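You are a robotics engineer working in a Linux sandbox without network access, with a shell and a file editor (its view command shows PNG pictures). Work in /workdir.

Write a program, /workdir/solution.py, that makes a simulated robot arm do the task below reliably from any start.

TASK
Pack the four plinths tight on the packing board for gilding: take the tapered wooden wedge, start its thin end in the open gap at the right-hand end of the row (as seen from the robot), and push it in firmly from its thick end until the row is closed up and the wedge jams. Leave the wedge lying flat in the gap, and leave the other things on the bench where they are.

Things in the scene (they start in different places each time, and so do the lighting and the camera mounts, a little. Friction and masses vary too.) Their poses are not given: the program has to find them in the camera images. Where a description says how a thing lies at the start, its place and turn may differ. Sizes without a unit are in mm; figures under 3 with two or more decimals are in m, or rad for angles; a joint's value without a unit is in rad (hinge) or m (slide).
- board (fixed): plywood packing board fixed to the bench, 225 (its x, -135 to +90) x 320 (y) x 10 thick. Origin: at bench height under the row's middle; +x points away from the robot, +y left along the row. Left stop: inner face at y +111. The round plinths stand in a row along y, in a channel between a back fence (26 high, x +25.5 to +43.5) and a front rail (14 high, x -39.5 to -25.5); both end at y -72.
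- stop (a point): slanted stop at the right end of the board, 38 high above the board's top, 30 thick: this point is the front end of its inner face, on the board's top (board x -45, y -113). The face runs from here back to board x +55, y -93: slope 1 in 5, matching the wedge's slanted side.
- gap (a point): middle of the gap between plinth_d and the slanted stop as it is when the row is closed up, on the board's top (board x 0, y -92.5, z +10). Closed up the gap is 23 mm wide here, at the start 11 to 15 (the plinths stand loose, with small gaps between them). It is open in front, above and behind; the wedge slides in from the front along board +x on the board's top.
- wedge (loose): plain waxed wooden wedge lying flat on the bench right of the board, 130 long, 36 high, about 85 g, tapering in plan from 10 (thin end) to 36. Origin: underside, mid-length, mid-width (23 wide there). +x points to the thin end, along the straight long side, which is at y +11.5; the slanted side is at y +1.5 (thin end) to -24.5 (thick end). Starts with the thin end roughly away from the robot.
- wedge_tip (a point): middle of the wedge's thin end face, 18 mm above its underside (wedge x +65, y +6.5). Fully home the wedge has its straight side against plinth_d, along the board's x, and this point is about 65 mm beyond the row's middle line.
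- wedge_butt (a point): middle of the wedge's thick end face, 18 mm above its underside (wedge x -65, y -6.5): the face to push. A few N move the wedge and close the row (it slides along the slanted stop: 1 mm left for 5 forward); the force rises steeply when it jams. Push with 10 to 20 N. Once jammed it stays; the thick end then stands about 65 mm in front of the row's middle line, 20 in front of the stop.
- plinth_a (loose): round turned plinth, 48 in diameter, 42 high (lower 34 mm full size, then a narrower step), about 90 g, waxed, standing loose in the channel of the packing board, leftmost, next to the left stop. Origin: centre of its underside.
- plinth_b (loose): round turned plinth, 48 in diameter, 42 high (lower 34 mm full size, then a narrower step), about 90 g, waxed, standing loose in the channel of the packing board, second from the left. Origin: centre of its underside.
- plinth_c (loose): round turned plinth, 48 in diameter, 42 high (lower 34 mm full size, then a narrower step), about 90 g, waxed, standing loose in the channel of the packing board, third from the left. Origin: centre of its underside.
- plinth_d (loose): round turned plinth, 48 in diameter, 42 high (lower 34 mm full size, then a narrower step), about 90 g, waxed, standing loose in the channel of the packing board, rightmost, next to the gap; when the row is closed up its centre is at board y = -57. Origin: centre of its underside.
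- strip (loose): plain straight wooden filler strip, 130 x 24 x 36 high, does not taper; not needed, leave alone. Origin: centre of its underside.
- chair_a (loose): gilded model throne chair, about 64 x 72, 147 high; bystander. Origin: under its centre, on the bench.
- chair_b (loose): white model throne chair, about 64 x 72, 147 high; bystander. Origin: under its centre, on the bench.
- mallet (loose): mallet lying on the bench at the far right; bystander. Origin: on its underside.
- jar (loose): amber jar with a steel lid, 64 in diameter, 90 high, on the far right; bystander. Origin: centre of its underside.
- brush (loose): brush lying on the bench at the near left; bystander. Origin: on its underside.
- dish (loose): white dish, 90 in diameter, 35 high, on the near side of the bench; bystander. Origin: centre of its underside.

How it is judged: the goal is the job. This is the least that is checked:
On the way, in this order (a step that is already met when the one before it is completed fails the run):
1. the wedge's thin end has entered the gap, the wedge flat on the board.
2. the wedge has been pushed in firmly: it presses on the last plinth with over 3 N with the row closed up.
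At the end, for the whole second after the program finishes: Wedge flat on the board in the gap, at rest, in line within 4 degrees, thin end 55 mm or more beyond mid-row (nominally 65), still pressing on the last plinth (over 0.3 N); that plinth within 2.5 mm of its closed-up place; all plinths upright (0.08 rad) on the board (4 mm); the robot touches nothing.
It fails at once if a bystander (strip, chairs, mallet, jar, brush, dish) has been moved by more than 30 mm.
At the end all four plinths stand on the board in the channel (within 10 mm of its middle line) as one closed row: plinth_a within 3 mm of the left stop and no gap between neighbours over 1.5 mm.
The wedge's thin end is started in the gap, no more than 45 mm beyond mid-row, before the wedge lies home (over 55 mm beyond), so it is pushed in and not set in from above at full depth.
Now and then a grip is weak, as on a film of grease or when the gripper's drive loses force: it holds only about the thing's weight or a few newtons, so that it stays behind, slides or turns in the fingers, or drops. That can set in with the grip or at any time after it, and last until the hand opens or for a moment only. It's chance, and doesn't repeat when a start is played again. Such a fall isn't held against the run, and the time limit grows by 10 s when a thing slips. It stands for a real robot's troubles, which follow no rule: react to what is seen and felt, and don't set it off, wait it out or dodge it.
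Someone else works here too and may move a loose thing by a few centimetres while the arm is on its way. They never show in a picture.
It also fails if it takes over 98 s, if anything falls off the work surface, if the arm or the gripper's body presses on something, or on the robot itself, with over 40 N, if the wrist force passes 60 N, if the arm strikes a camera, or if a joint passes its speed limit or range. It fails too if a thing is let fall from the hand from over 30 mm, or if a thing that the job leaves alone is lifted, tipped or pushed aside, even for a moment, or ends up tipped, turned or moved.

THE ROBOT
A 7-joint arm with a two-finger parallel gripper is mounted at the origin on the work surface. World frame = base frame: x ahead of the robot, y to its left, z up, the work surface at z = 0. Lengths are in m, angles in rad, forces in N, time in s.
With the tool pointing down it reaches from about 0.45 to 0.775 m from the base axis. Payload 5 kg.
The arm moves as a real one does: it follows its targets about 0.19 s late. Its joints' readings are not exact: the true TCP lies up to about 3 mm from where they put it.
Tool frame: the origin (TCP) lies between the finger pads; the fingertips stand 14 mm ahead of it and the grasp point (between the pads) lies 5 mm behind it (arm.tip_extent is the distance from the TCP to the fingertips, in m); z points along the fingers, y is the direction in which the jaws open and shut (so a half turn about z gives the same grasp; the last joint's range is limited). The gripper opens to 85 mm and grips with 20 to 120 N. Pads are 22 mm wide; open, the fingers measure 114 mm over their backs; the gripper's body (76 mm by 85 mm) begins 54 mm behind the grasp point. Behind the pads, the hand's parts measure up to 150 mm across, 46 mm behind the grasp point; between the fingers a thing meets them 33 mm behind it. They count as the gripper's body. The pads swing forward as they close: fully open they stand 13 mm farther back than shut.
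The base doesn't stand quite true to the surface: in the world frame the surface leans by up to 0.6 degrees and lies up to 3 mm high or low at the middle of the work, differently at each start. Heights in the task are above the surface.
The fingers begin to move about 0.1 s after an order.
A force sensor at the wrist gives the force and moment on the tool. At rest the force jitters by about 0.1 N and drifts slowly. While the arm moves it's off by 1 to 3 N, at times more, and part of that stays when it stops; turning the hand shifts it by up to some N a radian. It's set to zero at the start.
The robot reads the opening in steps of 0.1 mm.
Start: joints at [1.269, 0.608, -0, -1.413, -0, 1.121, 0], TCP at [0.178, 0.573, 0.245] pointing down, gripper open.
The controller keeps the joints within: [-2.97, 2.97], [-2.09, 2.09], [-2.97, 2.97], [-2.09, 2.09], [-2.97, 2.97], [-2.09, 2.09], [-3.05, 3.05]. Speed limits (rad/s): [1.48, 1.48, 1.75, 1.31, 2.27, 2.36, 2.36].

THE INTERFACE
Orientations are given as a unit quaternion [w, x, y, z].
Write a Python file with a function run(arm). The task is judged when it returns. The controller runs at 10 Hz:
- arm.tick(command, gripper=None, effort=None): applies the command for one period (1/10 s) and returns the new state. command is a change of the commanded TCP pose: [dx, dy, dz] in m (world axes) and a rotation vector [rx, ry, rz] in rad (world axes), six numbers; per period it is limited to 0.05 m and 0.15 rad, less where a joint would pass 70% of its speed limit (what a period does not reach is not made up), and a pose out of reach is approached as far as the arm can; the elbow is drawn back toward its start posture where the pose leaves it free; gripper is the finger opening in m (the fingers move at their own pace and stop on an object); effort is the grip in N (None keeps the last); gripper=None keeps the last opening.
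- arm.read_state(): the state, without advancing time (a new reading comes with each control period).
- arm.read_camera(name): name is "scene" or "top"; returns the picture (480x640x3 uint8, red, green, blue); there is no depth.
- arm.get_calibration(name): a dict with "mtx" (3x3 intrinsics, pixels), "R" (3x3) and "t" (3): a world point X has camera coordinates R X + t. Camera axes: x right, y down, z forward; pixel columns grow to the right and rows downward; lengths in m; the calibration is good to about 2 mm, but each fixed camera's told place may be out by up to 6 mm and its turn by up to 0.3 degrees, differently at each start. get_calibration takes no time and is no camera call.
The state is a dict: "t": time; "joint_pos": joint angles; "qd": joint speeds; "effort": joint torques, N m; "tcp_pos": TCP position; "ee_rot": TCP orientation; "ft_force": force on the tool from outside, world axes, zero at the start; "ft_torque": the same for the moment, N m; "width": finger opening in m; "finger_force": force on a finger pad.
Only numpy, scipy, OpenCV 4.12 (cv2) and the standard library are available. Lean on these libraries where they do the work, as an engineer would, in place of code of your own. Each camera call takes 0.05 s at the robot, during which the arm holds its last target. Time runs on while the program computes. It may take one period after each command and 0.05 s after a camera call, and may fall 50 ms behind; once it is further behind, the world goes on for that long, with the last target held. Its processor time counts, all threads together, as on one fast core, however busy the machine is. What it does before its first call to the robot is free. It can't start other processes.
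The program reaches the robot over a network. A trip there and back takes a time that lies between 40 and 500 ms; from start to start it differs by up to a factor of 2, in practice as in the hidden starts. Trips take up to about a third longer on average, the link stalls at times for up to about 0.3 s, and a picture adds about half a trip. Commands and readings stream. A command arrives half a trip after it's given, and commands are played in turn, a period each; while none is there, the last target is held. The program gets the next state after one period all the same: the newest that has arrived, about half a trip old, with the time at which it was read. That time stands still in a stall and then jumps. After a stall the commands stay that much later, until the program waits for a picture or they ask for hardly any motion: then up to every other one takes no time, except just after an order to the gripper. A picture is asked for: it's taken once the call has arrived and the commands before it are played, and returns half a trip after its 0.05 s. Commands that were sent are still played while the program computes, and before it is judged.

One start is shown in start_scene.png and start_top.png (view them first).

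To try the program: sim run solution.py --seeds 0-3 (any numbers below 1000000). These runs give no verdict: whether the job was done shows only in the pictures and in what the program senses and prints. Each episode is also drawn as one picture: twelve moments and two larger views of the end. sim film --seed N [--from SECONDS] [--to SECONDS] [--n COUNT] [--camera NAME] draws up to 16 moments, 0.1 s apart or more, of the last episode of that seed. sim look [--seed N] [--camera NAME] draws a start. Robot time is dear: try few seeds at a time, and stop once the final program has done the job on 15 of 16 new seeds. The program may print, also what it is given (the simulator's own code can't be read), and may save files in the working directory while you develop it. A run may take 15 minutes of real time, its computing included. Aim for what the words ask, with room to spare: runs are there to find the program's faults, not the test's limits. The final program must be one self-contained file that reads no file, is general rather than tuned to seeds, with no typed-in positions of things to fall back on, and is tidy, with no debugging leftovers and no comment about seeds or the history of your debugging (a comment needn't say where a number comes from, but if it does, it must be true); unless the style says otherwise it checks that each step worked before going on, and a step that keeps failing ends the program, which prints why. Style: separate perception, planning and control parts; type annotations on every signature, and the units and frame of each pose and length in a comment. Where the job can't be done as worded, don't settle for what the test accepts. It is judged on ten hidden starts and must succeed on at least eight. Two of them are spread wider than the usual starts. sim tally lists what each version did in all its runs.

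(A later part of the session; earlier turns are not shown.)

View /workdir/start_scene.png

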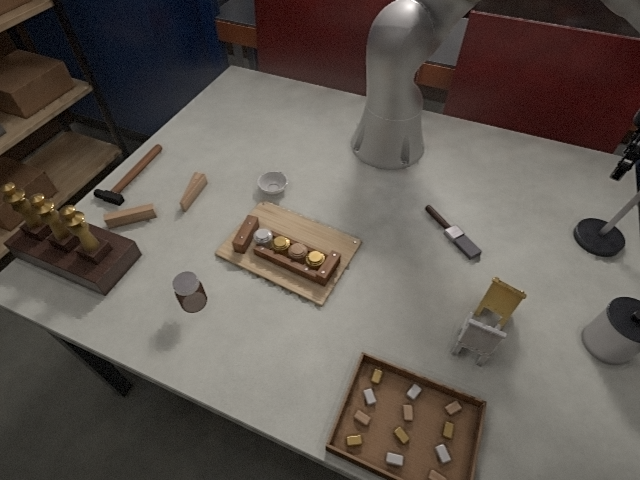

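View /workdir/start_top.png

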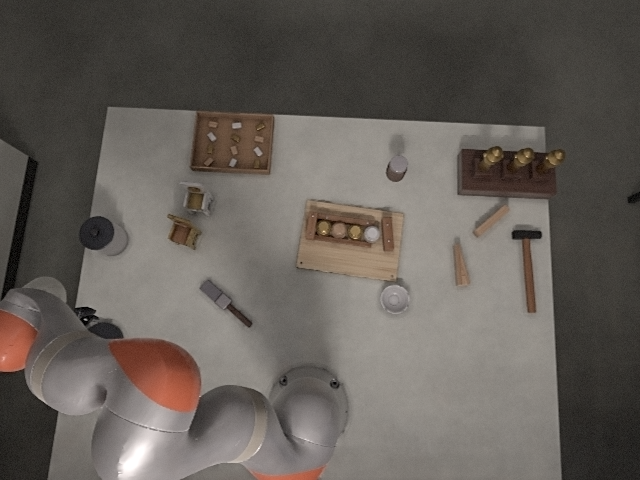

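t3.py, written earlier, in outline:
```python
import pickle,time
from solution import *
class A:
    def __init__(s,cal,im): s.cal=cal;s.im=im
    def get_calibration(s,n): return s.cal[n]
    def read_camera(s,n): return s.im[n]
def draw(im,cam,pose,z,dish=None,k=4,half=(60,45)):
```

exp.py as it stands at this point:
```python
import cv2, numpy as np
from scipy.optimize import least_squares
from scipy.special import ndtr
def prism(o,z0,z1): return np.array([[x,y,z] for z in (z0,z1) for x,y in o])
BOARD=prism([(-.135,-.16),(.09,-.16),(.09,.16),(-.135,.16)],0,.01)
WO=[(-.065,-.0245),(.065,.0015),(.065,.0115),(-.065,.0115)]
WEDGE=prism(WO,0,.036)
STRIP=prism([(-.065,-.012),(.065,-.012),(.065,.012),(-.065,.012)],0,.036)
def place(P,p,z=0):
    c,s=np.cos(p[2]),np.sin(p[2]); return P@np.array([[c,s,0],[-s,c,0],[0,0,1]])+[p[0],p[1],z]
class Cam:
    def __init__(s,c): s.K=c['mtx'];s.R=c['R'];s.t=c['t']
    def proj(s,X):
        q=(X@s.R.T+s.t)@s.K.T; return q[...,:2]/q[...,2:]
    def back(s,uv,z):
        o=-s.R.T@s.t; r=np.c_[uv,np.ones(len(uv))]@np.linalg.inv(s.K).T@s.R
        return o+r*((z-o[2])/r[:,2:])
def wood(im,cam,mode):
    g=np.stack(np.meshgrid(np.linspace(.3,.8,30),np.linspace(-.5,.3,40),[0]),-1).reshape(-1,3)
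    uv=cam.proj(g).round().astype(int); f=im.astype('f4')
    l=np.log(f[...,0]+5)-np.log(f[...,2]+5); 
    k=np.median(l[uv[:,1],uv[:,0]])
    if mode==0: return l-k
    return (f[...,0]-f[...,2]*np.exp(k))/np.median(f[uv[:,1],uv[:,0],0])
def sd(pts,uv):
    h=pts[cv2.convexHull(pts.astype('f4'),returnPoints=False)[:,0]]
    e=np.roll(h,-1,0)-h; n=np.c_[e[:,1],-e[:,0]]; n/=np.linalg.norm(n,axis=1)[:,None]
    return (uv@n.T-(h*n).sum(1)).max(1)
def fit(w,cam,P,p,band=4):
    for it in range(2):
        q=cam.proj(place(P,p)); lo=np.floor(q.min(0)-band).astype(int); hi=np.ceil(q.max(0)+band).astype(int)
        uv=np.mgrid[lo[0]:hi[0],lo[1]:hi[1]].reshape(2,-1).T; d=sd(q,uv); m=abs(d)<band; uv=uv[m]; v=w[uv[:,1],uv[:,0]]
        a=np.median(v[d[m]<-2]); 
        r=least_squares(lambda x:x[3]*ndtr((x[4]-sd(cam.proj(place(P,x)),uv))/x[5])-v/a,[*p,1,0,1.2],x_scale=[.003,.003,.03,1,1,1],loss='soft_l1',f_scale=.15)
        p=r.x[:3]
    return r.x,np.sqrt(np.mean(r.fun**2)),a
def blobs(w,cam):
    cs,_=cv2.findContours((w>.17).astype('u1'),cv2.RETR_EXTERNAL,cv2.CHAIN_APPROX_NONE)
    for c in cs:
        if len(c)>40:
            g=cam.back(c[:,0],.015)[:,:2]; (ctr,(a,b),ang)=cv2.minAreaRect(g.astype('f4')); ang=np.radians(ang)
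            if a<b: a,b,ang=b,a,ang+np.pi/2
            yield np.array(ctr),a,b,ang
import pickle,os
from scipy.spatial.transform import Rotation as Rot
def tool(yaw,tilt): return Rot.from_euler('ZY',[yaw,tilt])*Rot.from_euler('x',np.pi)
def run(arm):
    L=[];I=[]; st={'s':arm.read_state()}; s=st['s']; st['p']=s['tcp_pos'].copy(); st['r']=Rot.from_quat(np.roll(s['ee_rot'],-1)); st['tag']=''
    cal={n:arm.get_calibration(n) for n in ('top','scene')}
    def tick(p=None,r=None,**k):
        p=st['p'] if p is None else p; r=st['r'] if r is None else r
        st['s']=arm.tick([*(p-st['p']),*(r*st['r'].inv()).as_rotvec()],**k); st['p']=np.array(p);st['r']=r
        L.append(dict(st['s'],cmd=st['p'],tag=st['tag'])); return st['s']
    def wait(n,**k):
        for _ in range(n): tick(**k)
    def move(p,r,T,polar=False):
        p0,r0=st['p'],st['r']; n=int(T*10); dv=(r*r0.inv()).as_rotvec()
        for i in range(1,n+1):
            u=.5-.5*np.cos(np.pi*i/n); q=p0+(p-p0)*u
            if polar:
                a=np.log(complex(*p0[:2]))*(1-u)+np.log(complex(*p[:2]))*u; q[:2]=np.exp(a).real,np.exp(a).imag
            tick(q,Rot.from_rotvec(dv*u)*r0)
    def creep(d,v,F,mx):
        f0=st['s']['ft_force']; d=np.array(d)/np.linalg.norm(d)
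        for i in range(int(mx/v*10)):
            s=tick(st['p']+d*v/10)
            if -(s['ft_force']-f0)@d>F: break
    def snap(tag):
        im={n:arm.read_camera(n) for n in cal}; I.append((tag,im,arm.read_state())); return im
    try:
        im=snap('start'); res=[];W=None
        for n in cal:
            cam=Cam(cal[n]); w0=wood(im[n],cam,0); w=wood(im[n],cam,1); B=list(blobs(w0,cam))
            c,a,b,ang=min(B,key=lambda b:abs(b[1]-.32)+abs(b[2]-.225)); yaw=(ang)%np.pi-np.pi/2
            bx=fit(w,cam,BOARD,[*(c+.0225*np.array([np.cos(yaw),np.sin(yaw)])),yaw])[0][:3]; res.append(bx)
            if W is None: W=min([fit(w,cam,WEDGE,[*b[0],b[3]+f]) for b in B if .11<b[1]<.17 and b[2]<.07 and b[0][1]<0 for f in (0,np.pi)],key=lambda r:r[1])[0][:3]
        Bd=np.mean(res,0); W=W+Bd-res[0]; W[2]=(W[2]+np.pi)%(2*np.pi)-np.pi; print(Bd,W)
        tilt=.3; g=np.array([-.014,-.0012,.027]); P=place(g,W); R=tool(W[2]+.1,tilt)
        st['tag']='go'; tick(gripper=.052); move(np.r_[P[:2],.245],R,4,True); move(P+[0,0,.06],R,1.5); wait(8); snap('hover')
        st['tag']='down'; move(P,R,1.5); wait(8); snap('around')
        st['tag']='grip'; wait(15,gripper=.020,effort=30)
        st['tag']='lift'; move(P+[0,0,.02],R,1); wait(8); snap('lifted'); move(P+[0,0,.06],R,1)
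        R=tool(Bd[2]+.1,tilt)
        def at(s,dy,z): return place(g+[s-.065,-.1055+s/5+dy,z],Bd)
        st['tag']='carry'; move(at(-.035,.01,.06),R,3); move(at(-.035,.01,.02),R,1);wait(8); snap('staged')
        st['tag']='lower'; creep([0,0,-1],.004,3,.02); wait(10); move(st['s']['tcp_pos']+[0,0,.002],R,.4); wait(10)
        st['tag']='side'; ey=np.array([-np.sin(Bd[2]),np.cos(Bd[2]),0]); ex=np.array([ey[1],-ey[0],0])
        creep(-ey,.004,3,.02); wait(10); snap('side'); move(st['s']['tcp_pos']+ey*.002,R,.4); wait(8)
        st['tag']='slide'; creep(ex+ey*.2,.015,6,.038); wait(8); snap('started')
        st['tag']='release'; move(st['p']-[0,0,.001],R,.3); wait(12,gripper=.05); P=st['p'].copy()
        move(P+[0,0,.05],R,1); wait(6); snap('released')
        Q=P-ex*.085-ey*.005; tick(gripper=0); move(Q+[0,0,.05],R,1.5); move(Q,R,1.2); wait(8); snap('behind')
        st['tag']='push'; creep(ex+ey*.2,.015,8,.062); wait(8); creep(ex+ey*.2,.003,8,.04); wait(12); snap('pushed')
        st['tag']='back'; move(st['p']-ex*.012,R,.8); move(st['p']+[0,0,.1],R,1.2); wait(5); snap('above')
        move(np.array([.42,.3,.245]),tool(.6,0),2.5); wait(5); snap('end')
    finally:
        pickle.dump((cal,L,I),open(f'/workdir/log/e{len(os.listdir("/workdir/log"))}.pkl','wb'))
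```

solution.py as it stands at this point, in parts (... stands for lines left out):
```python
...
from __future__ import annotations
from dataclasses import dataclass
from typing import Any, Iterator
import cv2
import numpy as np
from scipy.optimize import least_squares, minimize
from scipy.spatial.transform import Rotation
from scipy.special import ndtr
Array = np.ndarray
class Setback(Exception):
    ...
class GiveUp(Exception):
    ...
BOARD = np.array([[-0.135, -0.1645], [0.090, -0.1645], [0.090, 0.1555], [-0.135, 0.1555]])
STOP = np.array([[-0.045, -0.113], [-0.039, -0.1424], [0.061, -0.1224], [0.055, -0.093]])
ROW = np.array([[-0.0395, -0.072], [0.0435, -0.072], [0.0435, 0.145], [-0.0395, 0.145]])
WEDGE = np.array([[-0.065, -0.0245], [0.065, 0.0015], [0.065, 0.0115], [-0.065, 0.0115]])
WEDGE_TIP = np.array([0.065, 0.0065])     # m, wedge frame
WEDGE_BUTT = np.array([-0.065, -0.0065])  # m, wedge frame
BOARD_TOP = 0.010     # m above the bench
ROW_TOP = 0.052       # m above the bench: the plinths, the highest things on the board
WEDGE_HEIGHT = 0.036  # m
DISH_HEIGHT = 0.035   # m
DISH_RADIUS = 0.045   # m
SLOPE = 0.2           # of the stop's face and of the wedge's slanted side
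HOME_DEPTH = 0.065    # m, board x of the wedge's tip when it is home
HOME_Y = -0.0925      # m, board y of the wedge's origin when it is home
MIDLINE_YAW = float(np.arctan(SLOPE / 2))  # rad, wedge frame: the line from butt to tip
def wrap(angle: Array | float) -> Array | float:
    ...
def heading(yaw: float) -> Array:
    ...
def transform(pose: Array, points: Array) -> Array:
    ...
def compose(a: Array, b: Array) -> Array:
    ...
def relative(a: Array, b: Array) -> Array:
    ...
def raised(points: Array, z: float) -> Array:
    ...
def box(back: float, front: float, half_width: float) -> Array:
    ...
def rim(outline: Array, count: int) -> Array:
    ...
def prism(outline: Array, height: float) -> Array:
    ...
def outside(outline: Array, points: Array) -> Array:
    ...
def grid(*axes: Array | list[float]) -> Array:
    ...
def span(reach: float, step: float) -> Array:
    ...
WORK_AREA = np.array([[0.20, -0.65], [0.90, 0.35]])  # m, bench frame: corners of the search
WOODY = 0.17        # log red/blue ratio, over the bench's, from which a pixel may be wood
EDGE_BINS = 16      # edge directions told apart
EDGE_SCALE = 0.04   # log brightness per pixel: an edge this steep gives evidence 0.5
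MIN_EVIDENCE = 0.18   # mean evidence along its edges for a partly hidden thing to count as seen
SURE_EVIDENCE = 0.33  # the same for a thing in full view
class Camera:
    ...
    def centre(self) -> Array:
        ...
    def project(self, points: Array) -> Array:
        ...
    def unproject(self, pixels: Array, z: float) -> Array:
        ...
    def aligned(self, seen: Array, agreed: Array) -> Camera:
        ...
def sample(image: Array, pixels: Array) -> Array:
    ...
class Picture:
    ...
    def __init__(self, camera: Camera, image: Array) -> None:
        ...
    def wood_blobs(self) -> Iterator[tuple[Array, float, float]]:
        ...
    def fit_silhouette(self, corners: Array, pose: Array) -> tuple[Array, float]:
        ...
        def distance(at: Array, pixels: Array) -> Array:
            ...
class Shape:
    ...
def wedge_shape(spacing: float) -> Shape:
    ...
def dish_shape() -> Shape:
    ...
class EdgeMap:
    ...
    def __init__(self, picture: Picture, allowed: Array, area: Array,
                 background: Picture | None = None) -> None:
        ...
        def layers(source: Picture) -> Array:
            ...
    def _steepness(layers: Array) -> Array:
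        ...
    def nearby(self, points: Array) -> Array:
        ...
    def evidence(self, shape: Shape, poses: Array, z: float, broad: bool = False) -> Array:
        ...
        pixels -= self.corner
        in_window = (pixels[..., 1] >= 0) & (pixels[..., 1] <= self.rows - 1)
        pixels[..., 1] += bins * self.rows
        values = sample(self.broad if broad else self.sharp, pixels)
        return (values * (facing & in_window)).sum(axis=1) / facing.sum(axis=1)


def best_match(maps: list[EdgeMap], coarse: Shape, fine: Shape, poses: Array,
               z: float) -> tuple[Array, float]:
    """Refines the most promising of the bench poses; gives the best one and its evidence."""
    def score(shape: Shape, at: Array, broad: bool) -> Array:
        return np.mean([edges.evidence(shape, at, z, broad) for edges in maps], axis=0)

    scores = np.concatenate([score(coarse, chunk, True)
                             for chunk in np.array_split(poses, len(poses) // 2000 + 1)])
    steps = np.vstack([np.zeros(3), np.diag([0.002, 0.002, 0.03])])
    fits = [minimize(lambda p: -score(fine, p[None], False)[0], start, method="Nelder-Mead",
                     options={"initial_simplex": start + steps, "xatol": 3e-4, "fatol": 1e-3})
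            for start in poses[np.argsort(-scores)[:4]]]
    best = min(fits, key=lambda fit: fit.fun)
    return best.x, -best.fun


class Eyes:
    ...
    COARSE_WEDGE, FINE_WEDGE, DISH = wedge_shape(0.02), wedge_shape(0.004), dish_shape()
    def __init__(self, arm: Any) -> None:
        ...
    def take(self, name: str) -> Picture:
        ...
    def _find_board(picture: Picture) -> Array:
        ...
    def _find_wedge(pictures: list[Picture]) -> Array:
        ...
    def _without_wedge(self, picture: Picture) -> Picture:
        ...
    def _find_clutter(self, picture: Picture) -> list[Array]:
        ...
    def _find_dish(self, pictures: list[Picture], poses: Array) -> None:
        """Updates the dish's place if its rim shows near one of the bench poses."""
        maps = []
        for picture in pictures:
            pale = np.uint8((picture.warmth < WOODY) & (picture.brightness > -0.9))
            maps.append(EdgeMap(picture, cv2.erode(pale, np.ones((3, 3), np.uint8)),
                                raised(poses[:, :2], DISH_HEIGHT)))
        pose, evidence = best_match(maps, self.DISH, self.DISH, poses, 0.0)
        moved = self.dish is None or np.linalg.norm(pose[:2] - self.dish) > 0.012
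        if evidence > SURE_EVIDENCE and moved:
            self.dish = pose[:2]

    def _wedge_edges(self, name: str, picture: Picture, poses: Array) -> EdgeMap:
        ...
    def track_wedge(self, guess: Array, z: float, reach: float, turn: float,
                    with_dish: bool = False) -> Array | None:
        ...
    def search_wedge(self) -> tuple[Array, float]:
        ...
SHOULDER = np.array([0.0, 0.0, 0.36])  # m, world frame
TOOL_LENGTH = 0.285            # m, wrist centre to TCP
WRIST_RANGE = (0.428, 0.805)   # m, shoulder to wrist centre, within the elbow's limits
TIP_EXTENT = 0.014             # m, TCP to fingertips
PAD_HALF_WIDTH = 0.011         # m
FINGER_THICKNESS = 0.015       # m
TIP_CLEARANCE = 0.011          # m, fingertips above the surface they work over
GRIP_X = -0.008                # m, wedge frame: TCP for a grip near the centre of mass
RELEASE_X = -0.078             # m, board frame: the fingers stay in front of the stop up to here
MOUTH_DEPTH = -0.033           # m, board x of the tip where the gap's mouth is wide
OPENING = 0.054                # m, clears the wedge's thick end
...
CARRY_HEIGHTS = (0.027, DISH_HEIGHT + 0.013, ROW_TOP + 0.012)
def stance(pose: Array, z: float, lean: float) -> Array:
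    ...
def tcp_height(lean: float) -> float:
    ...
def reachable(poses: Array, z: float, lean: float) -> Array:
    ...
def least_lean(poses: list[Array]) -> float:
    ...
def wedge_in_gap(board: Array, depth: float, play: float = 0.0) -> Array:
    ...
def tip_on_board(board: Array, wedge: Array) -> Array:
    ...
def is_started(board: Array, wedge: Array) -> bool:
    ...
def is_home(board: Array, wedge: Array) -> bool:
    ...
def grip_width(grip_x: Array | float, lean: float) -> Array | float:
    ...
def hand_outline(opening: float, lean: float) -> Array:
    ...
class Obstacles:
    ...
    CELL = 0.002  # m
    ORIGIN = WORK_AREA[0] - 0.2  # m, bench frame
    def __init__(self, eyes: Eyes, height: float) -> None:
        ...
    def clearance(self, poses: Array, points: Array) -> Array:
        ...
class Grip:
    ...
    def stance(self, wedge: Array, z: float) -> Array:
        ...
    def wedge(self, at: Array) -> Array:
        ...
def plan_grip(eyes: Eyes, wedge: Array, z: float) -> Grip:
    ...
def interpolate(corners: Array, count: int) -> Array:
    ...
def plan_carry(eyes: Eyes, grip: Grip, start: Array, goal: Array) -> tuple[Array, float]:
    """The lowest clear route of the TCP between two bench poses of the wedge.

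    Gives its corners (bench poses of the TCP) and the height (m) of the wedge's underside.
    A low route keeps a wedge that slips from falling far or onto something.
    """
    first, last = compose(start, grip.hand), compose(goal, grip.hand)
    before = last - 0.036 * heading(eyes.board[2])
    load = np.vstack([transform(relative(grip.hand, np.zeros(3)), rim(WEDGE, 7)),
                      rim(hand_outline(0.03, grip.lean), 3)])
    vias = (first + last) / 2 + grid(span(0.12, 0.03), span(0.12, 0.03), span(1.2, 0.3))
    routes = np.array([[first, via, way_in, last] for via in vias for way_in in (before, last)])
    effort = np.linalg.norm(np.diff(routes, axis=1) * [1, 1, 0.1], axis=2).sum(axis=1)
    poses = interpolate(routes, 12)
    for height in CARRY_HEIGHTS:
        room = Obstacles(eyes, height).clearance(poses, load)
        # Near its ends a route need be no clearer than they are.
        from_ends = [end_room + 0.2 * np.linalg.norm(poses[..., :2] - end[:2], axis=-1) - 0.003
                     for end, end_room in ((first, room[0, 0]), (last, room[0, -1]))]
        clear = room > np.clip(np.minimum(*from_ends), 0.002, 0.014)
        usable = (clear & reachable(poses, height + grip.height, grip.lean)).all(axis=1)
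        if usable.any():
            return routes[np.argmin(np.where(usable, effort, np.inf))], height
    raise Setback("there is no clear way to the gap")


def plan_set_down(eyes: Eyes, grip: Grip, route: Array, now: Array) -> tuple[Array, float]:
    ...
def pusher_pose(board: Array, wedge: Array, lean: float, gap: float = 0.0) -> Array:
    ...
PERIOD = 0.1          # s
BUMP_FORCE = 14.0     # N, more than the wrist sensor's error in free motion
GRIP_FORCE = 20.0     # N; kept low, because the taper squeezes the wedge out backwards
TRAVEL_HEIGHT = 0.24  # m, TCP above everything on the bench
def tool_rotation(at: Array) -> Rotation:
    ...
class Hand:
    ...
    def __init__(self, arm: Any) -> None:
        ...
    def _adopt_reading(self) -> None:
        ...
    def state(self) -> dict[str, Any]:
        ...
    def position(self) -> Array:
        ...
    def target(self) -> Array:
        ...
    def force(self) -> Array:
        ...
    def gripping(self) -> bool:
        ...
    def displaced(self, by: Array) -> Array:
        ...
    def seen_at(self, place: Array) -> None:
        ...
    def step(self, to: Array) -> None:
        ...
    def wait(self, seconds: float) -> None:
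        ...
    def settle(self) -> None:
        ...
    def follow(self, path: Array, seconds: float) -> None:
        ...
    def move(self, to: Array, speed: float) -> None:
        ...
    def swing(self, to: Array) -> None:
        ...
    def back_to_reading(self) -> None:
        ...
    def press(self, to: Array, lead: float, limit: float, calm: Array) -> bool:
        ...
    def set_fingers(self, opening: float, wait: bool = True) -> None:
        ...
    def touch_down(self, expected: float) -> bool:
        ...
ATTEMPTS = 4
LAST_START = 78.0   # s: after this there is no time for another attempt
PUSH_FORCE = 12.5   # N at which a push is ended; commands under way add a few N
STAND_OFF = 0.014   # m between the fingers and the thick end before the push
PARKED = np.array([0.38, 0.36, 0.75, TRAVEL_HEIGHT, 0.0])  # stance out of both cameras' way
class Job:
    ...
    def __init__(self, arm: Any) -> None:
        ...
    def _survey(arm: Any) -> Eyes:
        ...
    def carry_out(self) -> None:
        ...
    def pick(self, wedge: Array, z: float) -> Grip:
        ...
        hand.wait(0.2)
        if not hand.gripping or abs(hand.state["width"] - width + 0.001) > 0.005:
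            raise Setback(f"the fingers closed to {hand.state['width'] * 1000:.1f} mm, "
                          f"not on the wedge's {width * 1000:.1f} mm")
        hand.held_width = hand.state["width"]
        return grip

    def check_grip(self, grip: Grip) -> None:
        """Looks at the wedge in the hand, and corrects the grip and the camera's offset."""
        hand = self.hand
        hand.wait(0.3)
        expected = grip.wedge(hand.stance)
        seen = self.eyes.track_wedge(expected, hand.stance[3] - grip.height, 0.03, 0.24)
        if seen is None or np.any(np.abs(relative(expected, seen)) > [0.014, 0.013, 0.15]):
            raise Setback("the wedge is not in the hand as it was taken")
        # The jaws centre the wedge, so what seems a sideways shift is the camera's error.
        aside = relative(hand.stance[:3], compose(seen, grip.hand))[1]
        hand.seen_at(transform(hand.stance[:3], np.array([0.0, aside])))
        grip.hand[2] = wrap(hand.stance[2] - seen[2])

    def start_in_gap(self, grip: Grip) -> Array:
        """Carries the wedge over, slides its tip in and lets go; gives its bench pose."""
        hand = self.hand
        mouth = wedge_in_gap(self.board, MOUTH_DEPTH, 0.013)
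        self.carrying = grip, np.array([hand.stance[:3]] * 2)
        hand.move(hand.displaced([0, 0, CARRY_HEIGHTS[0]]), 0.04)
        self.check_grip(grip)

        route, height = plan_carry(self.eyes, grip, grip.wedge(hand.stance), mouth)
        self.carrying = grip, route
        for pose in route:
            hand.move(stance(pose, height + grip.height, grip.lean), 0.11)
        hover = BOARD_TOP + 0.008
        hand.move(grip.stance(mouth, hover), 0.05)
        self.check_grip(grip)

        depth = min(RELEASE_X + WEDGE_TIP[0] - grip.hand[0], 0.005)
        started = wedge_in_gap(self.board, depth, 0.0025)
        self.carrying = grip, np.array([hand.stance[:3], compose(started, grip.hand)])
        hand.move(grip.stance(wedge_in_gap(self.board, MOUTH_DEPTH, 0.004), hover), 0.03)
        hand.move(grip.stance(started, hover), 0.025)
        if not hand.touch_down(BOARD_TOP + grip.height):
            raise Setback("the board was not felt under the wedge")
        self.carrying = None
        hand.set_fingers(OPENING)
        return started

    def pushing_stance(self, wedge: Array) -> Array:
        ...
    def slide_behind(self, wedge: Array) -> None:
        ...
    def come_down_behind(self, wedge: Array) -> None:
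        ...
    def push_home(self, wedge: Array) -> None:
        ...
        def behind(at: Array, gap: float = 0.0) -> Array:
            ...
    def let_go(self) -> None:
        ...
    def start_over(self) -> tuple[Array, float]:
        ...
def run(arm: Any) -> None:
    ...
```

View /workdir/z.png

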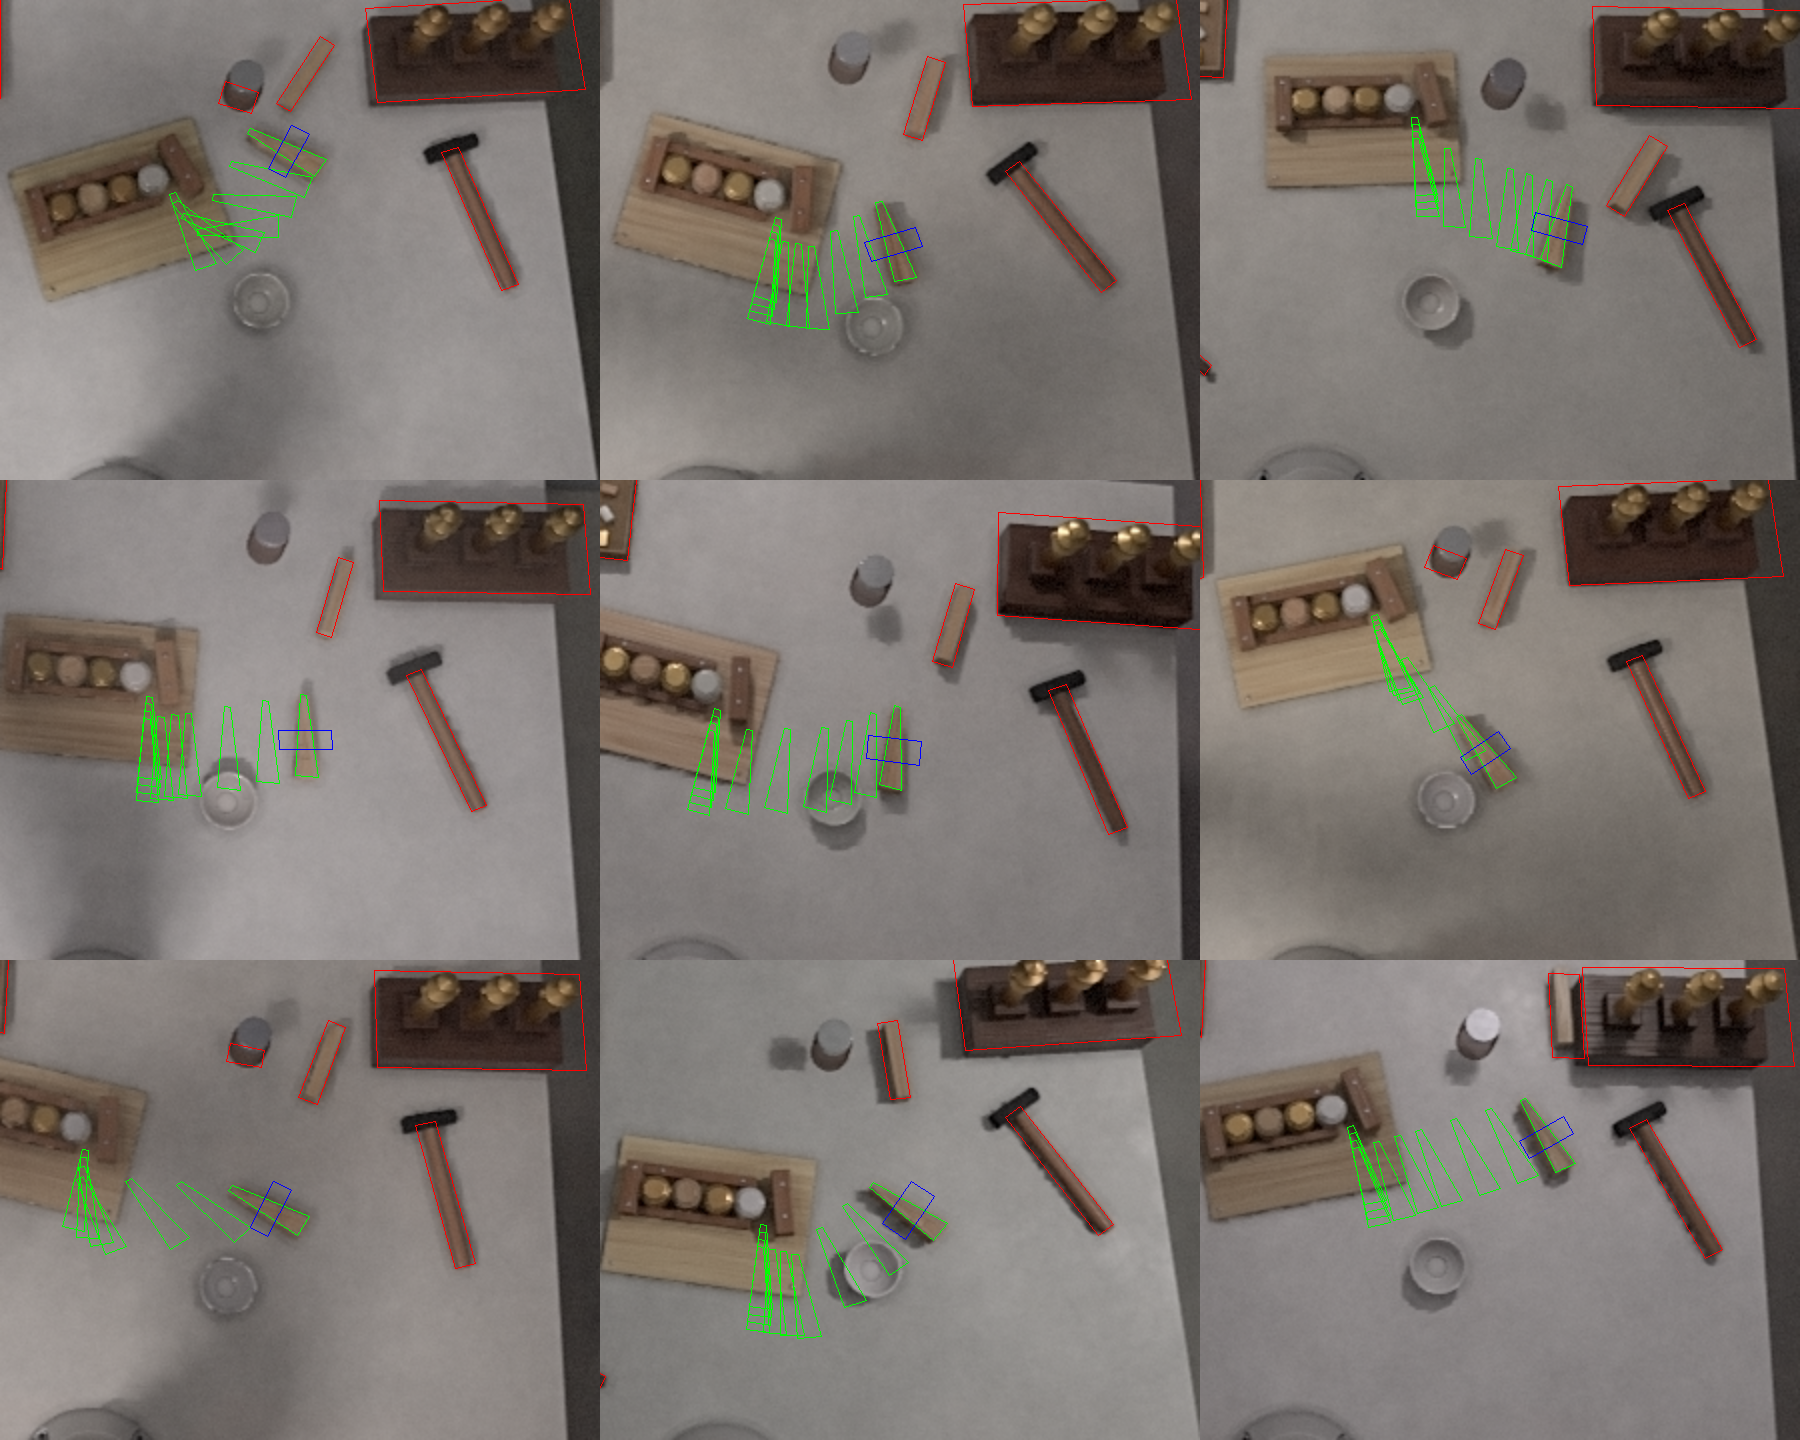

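```bash
cd /workdir; python3 - <<'E'
s=open('solution.py').read()
s=s.replace("""    poses = interpolate(routes, 12)
    for height in CARRY_HEIGHTS:
        room = Obstacles(eyes, height).clearance(poses, load)
""","""    poses = interpolate(routes, 12)
    # Where the dish was not seen, it could be anywhere.
    for height in (h for h in CARRY_HEIGHTS if eyes.dish is not None or h > DISH_HEIGHT):
        room = Obstacles(eyes, height).clearance(poses, load)
""")
s=s.replace("""            return routes[np.argmin(np.where(usable, effort, np.inf))], height
""","""            return routes[np.argmin(np.where(usable, effort, np.inf))], height
        effort += 0.4 * np.mean(~clear, axis=1)  # Higher up, pass over as little as possible.
""")
open('solution.py','w').write(s)
E
cat > wrap.txt <<'E'

# ---- dev logging
import pickle as _pk, os as _os
_run=run
def run(arm):
    L=[];I=[];tag=['']
    class P:
        def __getattr__(s,n): return getattr(arm,n)
        def tick(s,c,**k):
            r=arm.tick(c,**k); L.append(dict(r,c=np.array(c),tag=tag[0],**k)); return r
        def read_camera(s,n):
            im=arm.read_camera(n); I.append([n,im,arm.read_state(),tag[0],None]); return im
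    def note(name):
        f=getattr(Job,name)
        def g(self,*a,**k):
            tag[0]=name; print('%5.1f %s'%(arm.read_state()['t'],name)); r=f(self,*a,**k)
            if name=='pick': print('      grip',r.hand.round(4),'lean %.2f w %.1f exp %.1f'%(r.lean,self.hand.held_width*1e3,grip_width(r.hand[0],r.lean)*1e3),'board',self.board.round(3))
            if name=='check_grip': print('      offset',(self.hand.offset*1e3).round(1))
            return r
        setattr(Job,name,g)
    for n in 'pick check_grip start_in_gap slide_behind come_down_behind push_home let_go start_over'.split(): note(n)
    bm=globals()['best_match']; ev=[]
    def b2(*a):
        r=bm(*a); ev.append(round(float(r[1]),2)); return r
    globals()['best_match']=b2
    tw=Eyes.track_wedge
    def t2(self,guess,z,*a,**k):
        ev.clear(); r=tw(self,guess,z,*a,**k); I[-1][4]=(r,z,guess)
        print('      saw',ev,None if r is None else ((relative(guess,r)*[1e3,1e3,57.3]).round(1),(tip_on_board(self.board,r)*[1e3,1e3,57.3]).round(1))); return r
    Eyes.track_wedge=t2
    try: _run(P())
    finally:
        k=len(_os.listdir('/workdir/log')); print('log',k)
        _pk.dump(({n:arm.get_calibration(n) for n in('top','scene')},L,I),open(f'/workdir/log/e{k}.pkl','wb'))
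E
cat > go.sh <<'E'
cat solution.py wrap.txt > dev.py; sim run dev.py --seeds $1
E
sh go.sh 12; sh go.sh 9; sh go.sh 0
```

```text
seed 12: ran (70.58 s, 7.58 s of it while the program computed)
  peaks (forces smoothed over 0.04 s; joint_speed as a share of its limit): {'wrist_N': 16.83, 'joint_speed': 0.44}
  printed:
      2.0 pick
          saw [0.4, 0.58] (array([ 3. ,  1.1, -0.9]), array([  56.4, -253.3,   55.5]))
          grip [-0.008  -0.0008  0.0997] lean 0.38 w 24.6 exp 27.7 board [ 0.474 -0.008 -0.195]
     10.7 start_in_gap
     11.6 check_grip
          saw [0.26] (array([-9.7,  7.8, -8.4]), array([  52.4, -262.1,   47.1]))
          offset [ 7.6 -6.4]
     17.7 check_grip
          saw [0.19] (array([-24.5, -18.4,  15.2]), array([-61.4, -94.2,  15.2]))
    Attempt 1, at 18.6 s: the wedge is not in the hand as it was taken
     18.6 start_over
     18.6 let_go
     29.4 pick
          saw [0.29, 0.57] (array([30.9, -0.9, -7. ]), array([  3.4, -87. ,   2.4]))
          saw [0.26, 0.64] (array([ 13.5, -12.1,   8.9]), array([ 15.2, -88.5,  11.4]))
          saw [0.36, 0.58] (array([-36.1,  17.1,  -1.5]), array([-23.1, -80.5,   9.9]))
    Attempt 2, at 37.9 s: the wedge does not lie still
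     37.9 start_over
     37.9 let_go
     44.6 pick
          saw [0.29, 0.56] (array([30.7, -1.7, -6.9]), array([  2.6, -87.4,   2.7]))
          saw [0.26, 0.64] (array([ 15.3, -13.6,   6.4]), array([ 17.1, -93.2,   9.1]))
          saw [0.37, 0.54] (array([-38.4,  17.7,   0.7]), array([-23.9, -81. ,   9.8]))
    Attempt 3, at 53.0 s: the wedge does not lie still
     53.0 start_over
     53.0 let_go
     59.5 pick
          saw [0.29, 0.57] (array([29.1, -0.1, -3.3]), array([  0.4, -82.7,   6. ]))
          saw [0.25, 0.55] (array([ 13.2, -15.3,   1.9]), array([ 14.7, -94.3,   7.9]))
          saw [0.36, 0.52] (array([-34.9,  16.4,   1.5]), array([-22.6, -81.2,   9.4]))
    Attempt 4, at 67.4 s: the wedge does not lie still
     67.4 let_go
    Stopped: no attempts or time left; the last trouble was that the wedge does not lie still.
    log 1
seed 12 drawn, picture: /workdir/pics/film_11_12.png
1 run
seed 9: ran (83.49 s, 3.57 s of it while the program computed)
  peaks (forces smoothed over 0.04 s; joint_speed as a share of its limit): {'wrist_N': 27.57, 'joint_speed': 0.47}; upsets: ['wedge was moved 22 mm at 5.9 s']
  printed:
      1.4 pick
          saw [0.55, 0.58] (array([-21.3,  -2.7,   1.9]), array([-245.9, -195.1,   17.9]))
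          saw [0.55, 0.61] (array([-0.2,  1.2, -1.5]), array([-245.8, -195.6,   16.4]))
          grip [-0.008  -0.0008  0.0997] lean 0.08 w 24.7 exp 27.0 board [ 0.662 -0.021  0.168]
     11.6 start_in_gap
     12.5 check_grip
          saw [0.31] (array([-0.2, -4.5,  4.6]), array([-246.8, -195.3,   21. ]))
          offset [-2.7  4.4]
     16.6 check_grip
          saw [0.35] (array([-3.4,  4.4, -3.2]), array([-36.1, -91.8,  -3.2]))
          offset [-1.8 -0.4]
     24.0 slide_behind
     26.2 push_home
          saw [0.45] (array([ 9.5,  4.1, -3.2]), array([  4.7, -97. ,  -3.2]))
    Attempt 1, at 42.6 s: the hand bumped into something
     42.6 start_over
     42.6 let_go
     49.2 come_down_behind
     54.2 push_home
          saw [0.43] (array([1.2, 0.4, 0. ]), array([ 69.8, -86. ,  -0.7]))
    Attempt 2, at 61.4 s: the hand bumped into something
     61.4 start_over
     61.4 let_go
     67.8 come_down_behind
     72.8 push_home
          saw [0.44] (array([ 1.3,  0.7, -0. ]), array([ 71. , -85.3,  -0.4]))
    Attempt 3, at 79.9 s: the hand bumped into something
     79.9 let_go
    Stopped: no attempts or time left; the last trouble was that the hand bumped into something.
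    log 2
seed 9 drawn, picture: /workdir/pics/film_12_9.png
1 run
seed 0: ran (99.43 s, 3.79 s of it while the program computed)
  peaks (forces smoothed over 0.04 s; joint_speed as a share of its limit): {'wrist_N': 25.74, 'joint_speed': 0.47}
  printed:
      1.9 pick
          saw [0.48, 0.63] (array([ 1.3, -0.6,  0.9]), array([  36.6, -239.5,   27.2]))
          grip [-0.008  -0.0008  0.0997] lean 0.12 w 24.2 exp 27.1 board [ 0.553 -0.047 -0.291]
     10.8 start_in_gap
     11.6 check_grip
          saw [0.29] (array([-9.6, -5.8,  2.8]), array([  28.9, -246.4,   30. ]))
          offset [-1.5  5. ]
     17.2 check_grip
          saw [0.36] (array([-10. ,   2.2,  -3.2]), array([-42.8, -94. ,  -3.2]))
          offset [-2.2  1.9]
     24.5 slide_behind
     26.8 push_home
          saw [0.46] (array([-10.9,  -1.7,  -0.3]), array([-15.9, -99.5,  -0.3]))
    Attempt 1, at 51.1 s: the hand bumped into something
     51.1 start_over
     51.1 let_go
     58.0 come_down_behind
     63.1 push_home
          saw [0.39] (array([ 0.4, -0.6,  0.7]), array([ 70. , -85.9,   0.2]))
    Attempt 2, at 73.1 s: the hand bumped into something
     73.1 start_over
     73.1 let_go
     80.7 come_down_behind
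     85.8 push_home
          saw [0.36] (array([ 0. , -0.2, -0.3]), array([ 70.7, -85.6,   0.2]))
    Attempt 3, at 95.7 s: the hand bumped into something
     95.7 let_go
    Stopped: no attempts or time left; the last trouble was that the hand bumped into something.
    log 3
seed 0 drawn, picture: /workdir/pics/film_13_0.png
1 run
```

```bash
cd /workdir; cat > t6.py <<'E'
from t3 import *
import sys
T=[]
for k in sys.argv[1:]:
    cal,L,I=pickle.load(open(f'log/e{k}.pkl','rb')); e=Eyes(A(cal,{i[0]:i[1] for i in I[:2]}))
    for n,im,s,tag,r in [i for i in I if i[4] is not None][:6]:
        t=draw(im,e.cameras[n],r[0] if r[0] is not None else r[2],r[1],k=4,half=(40,36)); cv2.putText(t,f"{k} {tag} {s['t']:.0f}",(5,20),0,.6,(0,255,0),2); T.append(t)
    T+=[T[0]*0]*(-len(T)%6)
mont(T,6)
E
python3 t6.py 1 2 3
cat > t7.py <<'E'
import pickle,sys,numpy as np
np.set_printoptions(precision=1,suppress=True,linewidth=200)
cal,L,I=pickle.load(open(f'log/e{sys.argv[1]}.pkl','rb'))
for s in L[::int(sys.argv[4]) if len(sys.argv)>4 else 1]:
    if float(sys.argv[2])<=s['t']<=float(sys.argv[3]): print(s['tag'],'%.2f'%s['t'],s['tcp_pos']*1e3,s['c'][:3]*1e3,s['ft_force'],'%.1f %.1f'%(s['width']*1e3,s['finger_force']),s.get('gripper',''))
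E
python3 t7.py 2 10 12; python3 t7.py 2 21 25 2; python3 t7.py 2 37 43 2; python3 t7.py 1 9.5 11
```

View /workdir/z.png

```text
pick 10.05 [ 390.2 -294.    65. ] [ 0.   0.  -5.3] [-1.4 -1.4  0.3] 46.0 0.0 
pick 10.16 [ 390.2 -294.    60.3] [ 0.   0.  -5.1] [-1.3 -1.5  0.3] 46.0 0.0 
pick 10.27 [ 390.2 -294.    54.9] [ 0.   0.  -4.6] [-1.  -1.6 -0.2] 46.0 0.0 
pick 10.37 [ 390.2 -294.    49.8] [ 0.   0.  -3.8] [-0.9 -1.4 -0.1] 46.0 0.0 
pick 10.46 [ 390.2 -294.    45. ] [ 0.   0.  -2.9] [-1.1 -1.4 -0.2] 46.0 0.0 
pick 10.56 [ 390.2 -294.    40.1] [ 0.   0.  -1.8] [-1.2 -1.  -0.2] 46.0 0.0 
pick 10.63 [ 390.2 -293.9   36.7] [ 0.   0.  -0.6] [-1.  -1.6 -0.6] 46.0 0.0 
pick 10.76 [ 390.2 -294.    31.9] [0. 0. 0.] [-1.2 -1.8 -0.1] 46.0 0.0 
pick 10.86 [ 390.2 -293.9   29.1] [0. 0. 0.] [-0.8 -1.7  0.2] 46.0 0.0 
pick 10.96 [ 390.2 -293.9   27.3] [0. 0. 0.] [-0.9 -1.4 -0. ] 46.0 0.0 0.018016724896979447
pick 11.06 [ 390.1 -293.9   26.4] [0. 0. 0.] [-1.2 -1.4 -0.2] 46.0 0.0 
pick 11.14 [ 390.2 -293.9   26.1] [0. 0. 0.] [-1.2 -1.4  0. ] 46.0 0.0 
pick 11.23 [ 390.2 -293.9   25.9] [0. 0. 0.] [-1.1 -1.5 -0.2] 41.3 0.0 
pick 11.37 [ 390.2 -294.    25.9] [0. 0. 0.] [-2.  -0.5  8.3] 24.7 20.0 
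pick 11.45 [ 390.2 -293.9   25.9] [0. 0. 0.] [-2.  -0.7  6.1] 24.7 19.8 
pick 11.57 [ 390.2 -294.    25.9] [0. 0. 0.] [-2.2 -0.6  6.2] 24.7 19.8 
start_in_gap 11.65 [ 390.2 -294.    25.9] [0.  0.  0.8] [-2.2 -0.6  6.5] 24.7 19.8 
start_in_gap 11.77 [ 390.2 -293.9   25.9] [0.  0.  2.3] [-2.2 -0.5  6.6] 24.7 19.8 
start_in_gap 11.83 [ 390.2 -293.9   25.9] [0.  0.  3.6] [-2.2 -0.4  6.7] 24.7 19.8 
start_in_gap 11.93 [ 390.2 -293.9   26. ] [0.  0.  4.4] [-1.3 -1.5 -0.4] 24.7 19.5 
check_grip 21.07 [ 600.9 -138.2   40. ] [ 0.  0. -0.] [-1.7 -1.9 -1.1] 24.7 19.6 
check_grip 21.25 [ 600.9 -138.2   39.6] [ 0.   0.  -0.2] [-1.8 -1.9 -1.2] 24.7 19.6 
check_grip 21.47 [ 600.9 -138.1   38.9] [ 0.   0.  -0.2] [-2.  -1.7 -1.1] 24.7 19.6 
check_grip 21.68 [ 600.9 -138.2   38.3] [ 0.   0.  -0.4] [-1.9 -1.8 -1. ] 24.7 19.6 
check_grip 21.88 [ 600.9 -138.2   37.7] [ 0.   0.  -0.2] [-1.8 -1.7 -1.3] 24.7 19.6 
check_grip 22.07 [ 600.9 -138.2   37. ] [ 0.   0.  -0.3] [-1.7 -1.8 -1.1] 24.7 19.6 
check_grip 22.27 [ 600.9 -138.2   36.5] [ 0.   0.  -0.2] [-1.9 -1.7 -1.1] 24.7 19.6 
check_grip 22.48 [ 601.  -138.2   35.8] [ 0.   0.  -0.2] [-1.7 -1.8 -1.1] 24.7 19.6 
check_grip 22.67 [ 600.9 -138.2   35.2] [ 0.   0.  -0.3] [-1.8 -1.9 -1.2] 24.7 19.6 
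check_grip 22.87 [ 600.9 -138.2   34.6] [ 0.   0.  -0.3] [-1.8 -2.  -1.1] 24.7 19.6 
check_grip 23.07 [ 601.  -138.2   34. ] [ 0.   0.  -0.4] [-1.9 -2.  -1. ] 24.7 19.6 
check_grip 23.26 [ 600.9 -138.2   33.6] [ 0.   0.  -0.2] [-4.6 -0.7  9.8] 24.7 20.3 
check_grip 23.45 [ 601.1 -138.1   33.3] [0. 0. 0.] [-3.6 -0.3 14.3] 24.7 19.8 0.054
check_grip 23.64 [ 601.2 -138.1   33.1] [0. 0. 0.] [-2.9  0.3 12. ] 24.7 19.0 
check_grip 23.85 [ 601.  -138.2   33.4] [0. 0. 0.] [-1.8 -2.  -0.1] 44.1 0.0 
slide_behind 24.07 [ 601.  -138.2   33.6] [-0.8 -0.2  0. ] [-1.8 -1.9  0. ] 54.0 0.0 
slide_behind 24.26 [ 601.  -138.2   33.6] [-3.7 -1.   0.1] [-1.7 -1.9 -0. ] 54.0 0.0 
slide_behind 24.48 [ 599.7 -138.5   33.6] [-6.1 -1.7  0.2] [-1.4 -1.8 -0.2] 54.0 0.0 
slide_behind 24.66 [ 594.8 -139.9   33.8] [-7.5 -2.1  0.2] [-1.5 -2.  -0.1] 54.0 0.0 
slide_behind 24.87 [ 584.2 -142.8   34.1] [-7.8 -2.2  0.2] [-1.3 -1.1 -0.7] 54.0 0.0 
push_home 37.06 [ 600.  -133.9   35.8] [0.3 0.1 0. ] [-3.8 -1.7 -0.4] 0.0 0.8 
push_home 37.28 [ 601.1 -133.4   35.8] [0.7 0.3 0. ] [-3.6 -1.5 -0.4] 0.0 0.8 
push_home 37.48 [ 601.7 -133.2   35.7] [0.4 0.1 0. ] [-3.6 -1.8 -0.4] 0.0 0.8 
push_home 37.67 [ 602.4 -132.9   35.7] [0.2 0.1 0. ] [-5.5 -2.3 -0.2] 0.0 1.8 
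push_home 37.88 [ 603.  -132.7   35.7] [0.3 0.1 0. ] [-8.4 -3.3  1. ] 0.0 3.3 
push_home 38.08 [ 603.5 -132.5   35.7] [0.1 0.  0. ] [-10.4  -3.9   2. ] 0.0 4.4 
push_home 38.27 [ 603.8 -132.4   35.7] [0.1 0.  0. ] [-12.   -4.3   2.9] 0.0 5.2 
push_home 38.48 [ 604.  -132.3   35.6] [0.1 0.  0. ] [-12.9  -4.6   3.4] 0.0 5.7 
push_home 38.68 [ 604.2 -132.2   35.6] [0. 0. 0.] [-13.6  -4.8   3.6] 0.0 6.2 
push_home 38.88 [ 604.3 -132.2   35.6] [0. 0. 0.] [-14.2  -5.    4. ] 0.0 6.4 
push_home 39.08 [ 604.4 -132.1   35.6] [0. 0. 0.] [-14.5  -5.1   4.3] 0.0 6.6 
push_home 39.28 [ 604.4 -132.1   35.6] [0. 0. 0.] [-14.7  -5.1   4.4] 0.0 6.7 
push_home 39.45 [ 604.4 -132.1   35.6] [0. 0. 0.] [-14.9  -5.2   4.4] 0.0 6.8 
push_home 39.69 [ 604.4 -132.1   35.6] [-1.1 -0.2 -0.1] [-15.   -5.3   4.5] 0.0 6.8 
push_home 39.89 [ 604.4 -132.2   35.6] [-0.4 -0.1 -0. ] [-13.4  -5.2   3.8] 0.0 6.0 
push_home 40.08 [ 604.  -132.3   35.7] [0. 0. 0.] [-2.9 -2.5 -0.1] 0.0 0.5 
push_home 40.27 [ 602.9 -132.4   35.6] [0. 0. 0.] [-2.2 -1.9 -0. ] 0.0 0.0 
push_home 40.48 [ 602.5 -132.5   35.6] [0.8 0.3 0. ] [-2.1 -1.9 -0.1] 0.0 0.0 
push_home 40.69 [ 602.7 -132.4   35.6] [0. 0. 0.] [-2.  -1.9 -0.1] 0.0 0.0 
push_home 40.88 [ 603.8 -132.    35.6] [0.5 0.2 0. ] [-2.2 -1.9 -0.3] 0.0 0.0 
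push_home 41.08 [ 604.2 -131.9   35.6] [0. 0. 0.] [-10.1  -4.6   3.6] 0.0 4.3 
push_home 41.28 [ 604.5 -131.8   35.5] [0. 0. 0.] [-15.7  -6.2   6.8] 0.0 7.3 
push_home 41.49 [ 605.  -131.6   35.5] [0. 0. 0.] [-17.5  -6.5   7.6] 0.0 8.3 
push_home 41.68 [ 605.1 -131.6   35.5] [0. 0. 0.] [-18.   -6.5   7.9] 0.0 8.5 
push_home 41.88 [ 605.1 -131.6   35.5] [0. 0. 0.] [-18.1  -6.6   8. ] 0.0 8.6 
push_home 42.07 [ 605.1 -131.6   35.5] [-1.1 -0.3 -0.1] [-18.1  -6.8   7.9] 0.0 8.6 
push_home 42.28 [ 605.1 -131.6   35.5] [-0.5 -0.1 -0. ] [-16.5  -6.5   7.4] 0.0 7.8 
push_home 42.49 [ 604.7 -131.7   35.6] [-2.2 -0.4  0. ] [-3.6 -3.3  0.4] -0.0 0.9 
let_go 42.67 [ 603.5 -131.8   35.5] [0. 0. 0.] [-2.  -2.  -0.2] 0.0 0.0 
let_go 42.88 [ 601.9 -132.1   35.5] [0. 0. 0.] [-2.5 -1.9 -0.1] 0.0 0.0 
pick 9.57 [ 433.6 -323.2   44.4] [ 0.   0.  -0.6] [0.1 0.5 0.3] 54.0 0.0 
pick 9.71 [ 433.5 -323.2   37.9] [0. 0. 0.] [-0.1  0.3  0.1] 54.0 0.0 
pick 9.81 [ 433.5 -323.2   34.2] [0. 0. 0.] [-0.1  0.7 -0.1] 54.0 0.0 
pick 9.92 [ 433.5 -323.2   31.1] [0. 0. 0.] [-0.4  0.3  0.1] 54.0 0.0 0.018681639512624672
pick 10.02 [ 433.5 -323.2   29.4] [0. 0. 0.] [-0.4  0.4  0.4] 54.0 0.0 
pick 10.11 [ 433.5 -323.2   28.6] [0. 0. 0.] [-0.3  0.4  0.1] 54.0 0.0 
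pick 10.22 [ 433.5 -323.2   28.3] [0. 0. 0.] [-0.1  0.6  0.2] 54.0 0.0 
pick 10.31 [ 433.5 -323.2   28.2] [0. 0. 0.] [-0.2  0.5  0.2] 44.5 0.0 
pick 10.42 [ 433.5 -323.2   28.1] [0. 0. 0.] [-0.2  0.4  0.2] 28.2 0.0 
pick 10.53 [ 433.5 -323.2   28.2] [0. 0. 0.] [-0.8  1.8  5.1] 24.6 19.3 
pick 10.62 [ 433.5 -323.2   28.2] [0. 0. 0.] [-0.7  1.8  5.1] 24.6 19.3 
pick 10.72 [ 433.5 -323.2   28.2] [0. 0. 0.] [-0.7  1.8  5.2] 24.6 19.3 
start_in_gap 10.77 [ 433.5 -323.2   28.2] [0.  0.  0.8] [-0.8  1.9  5.1] 24.6 19.3 
start_in_gap 10.91 [ 433.5 -323.2   28.2] [0.  0.  2.3] [-0.6  1.9  5.1] 24.6 19.3
```

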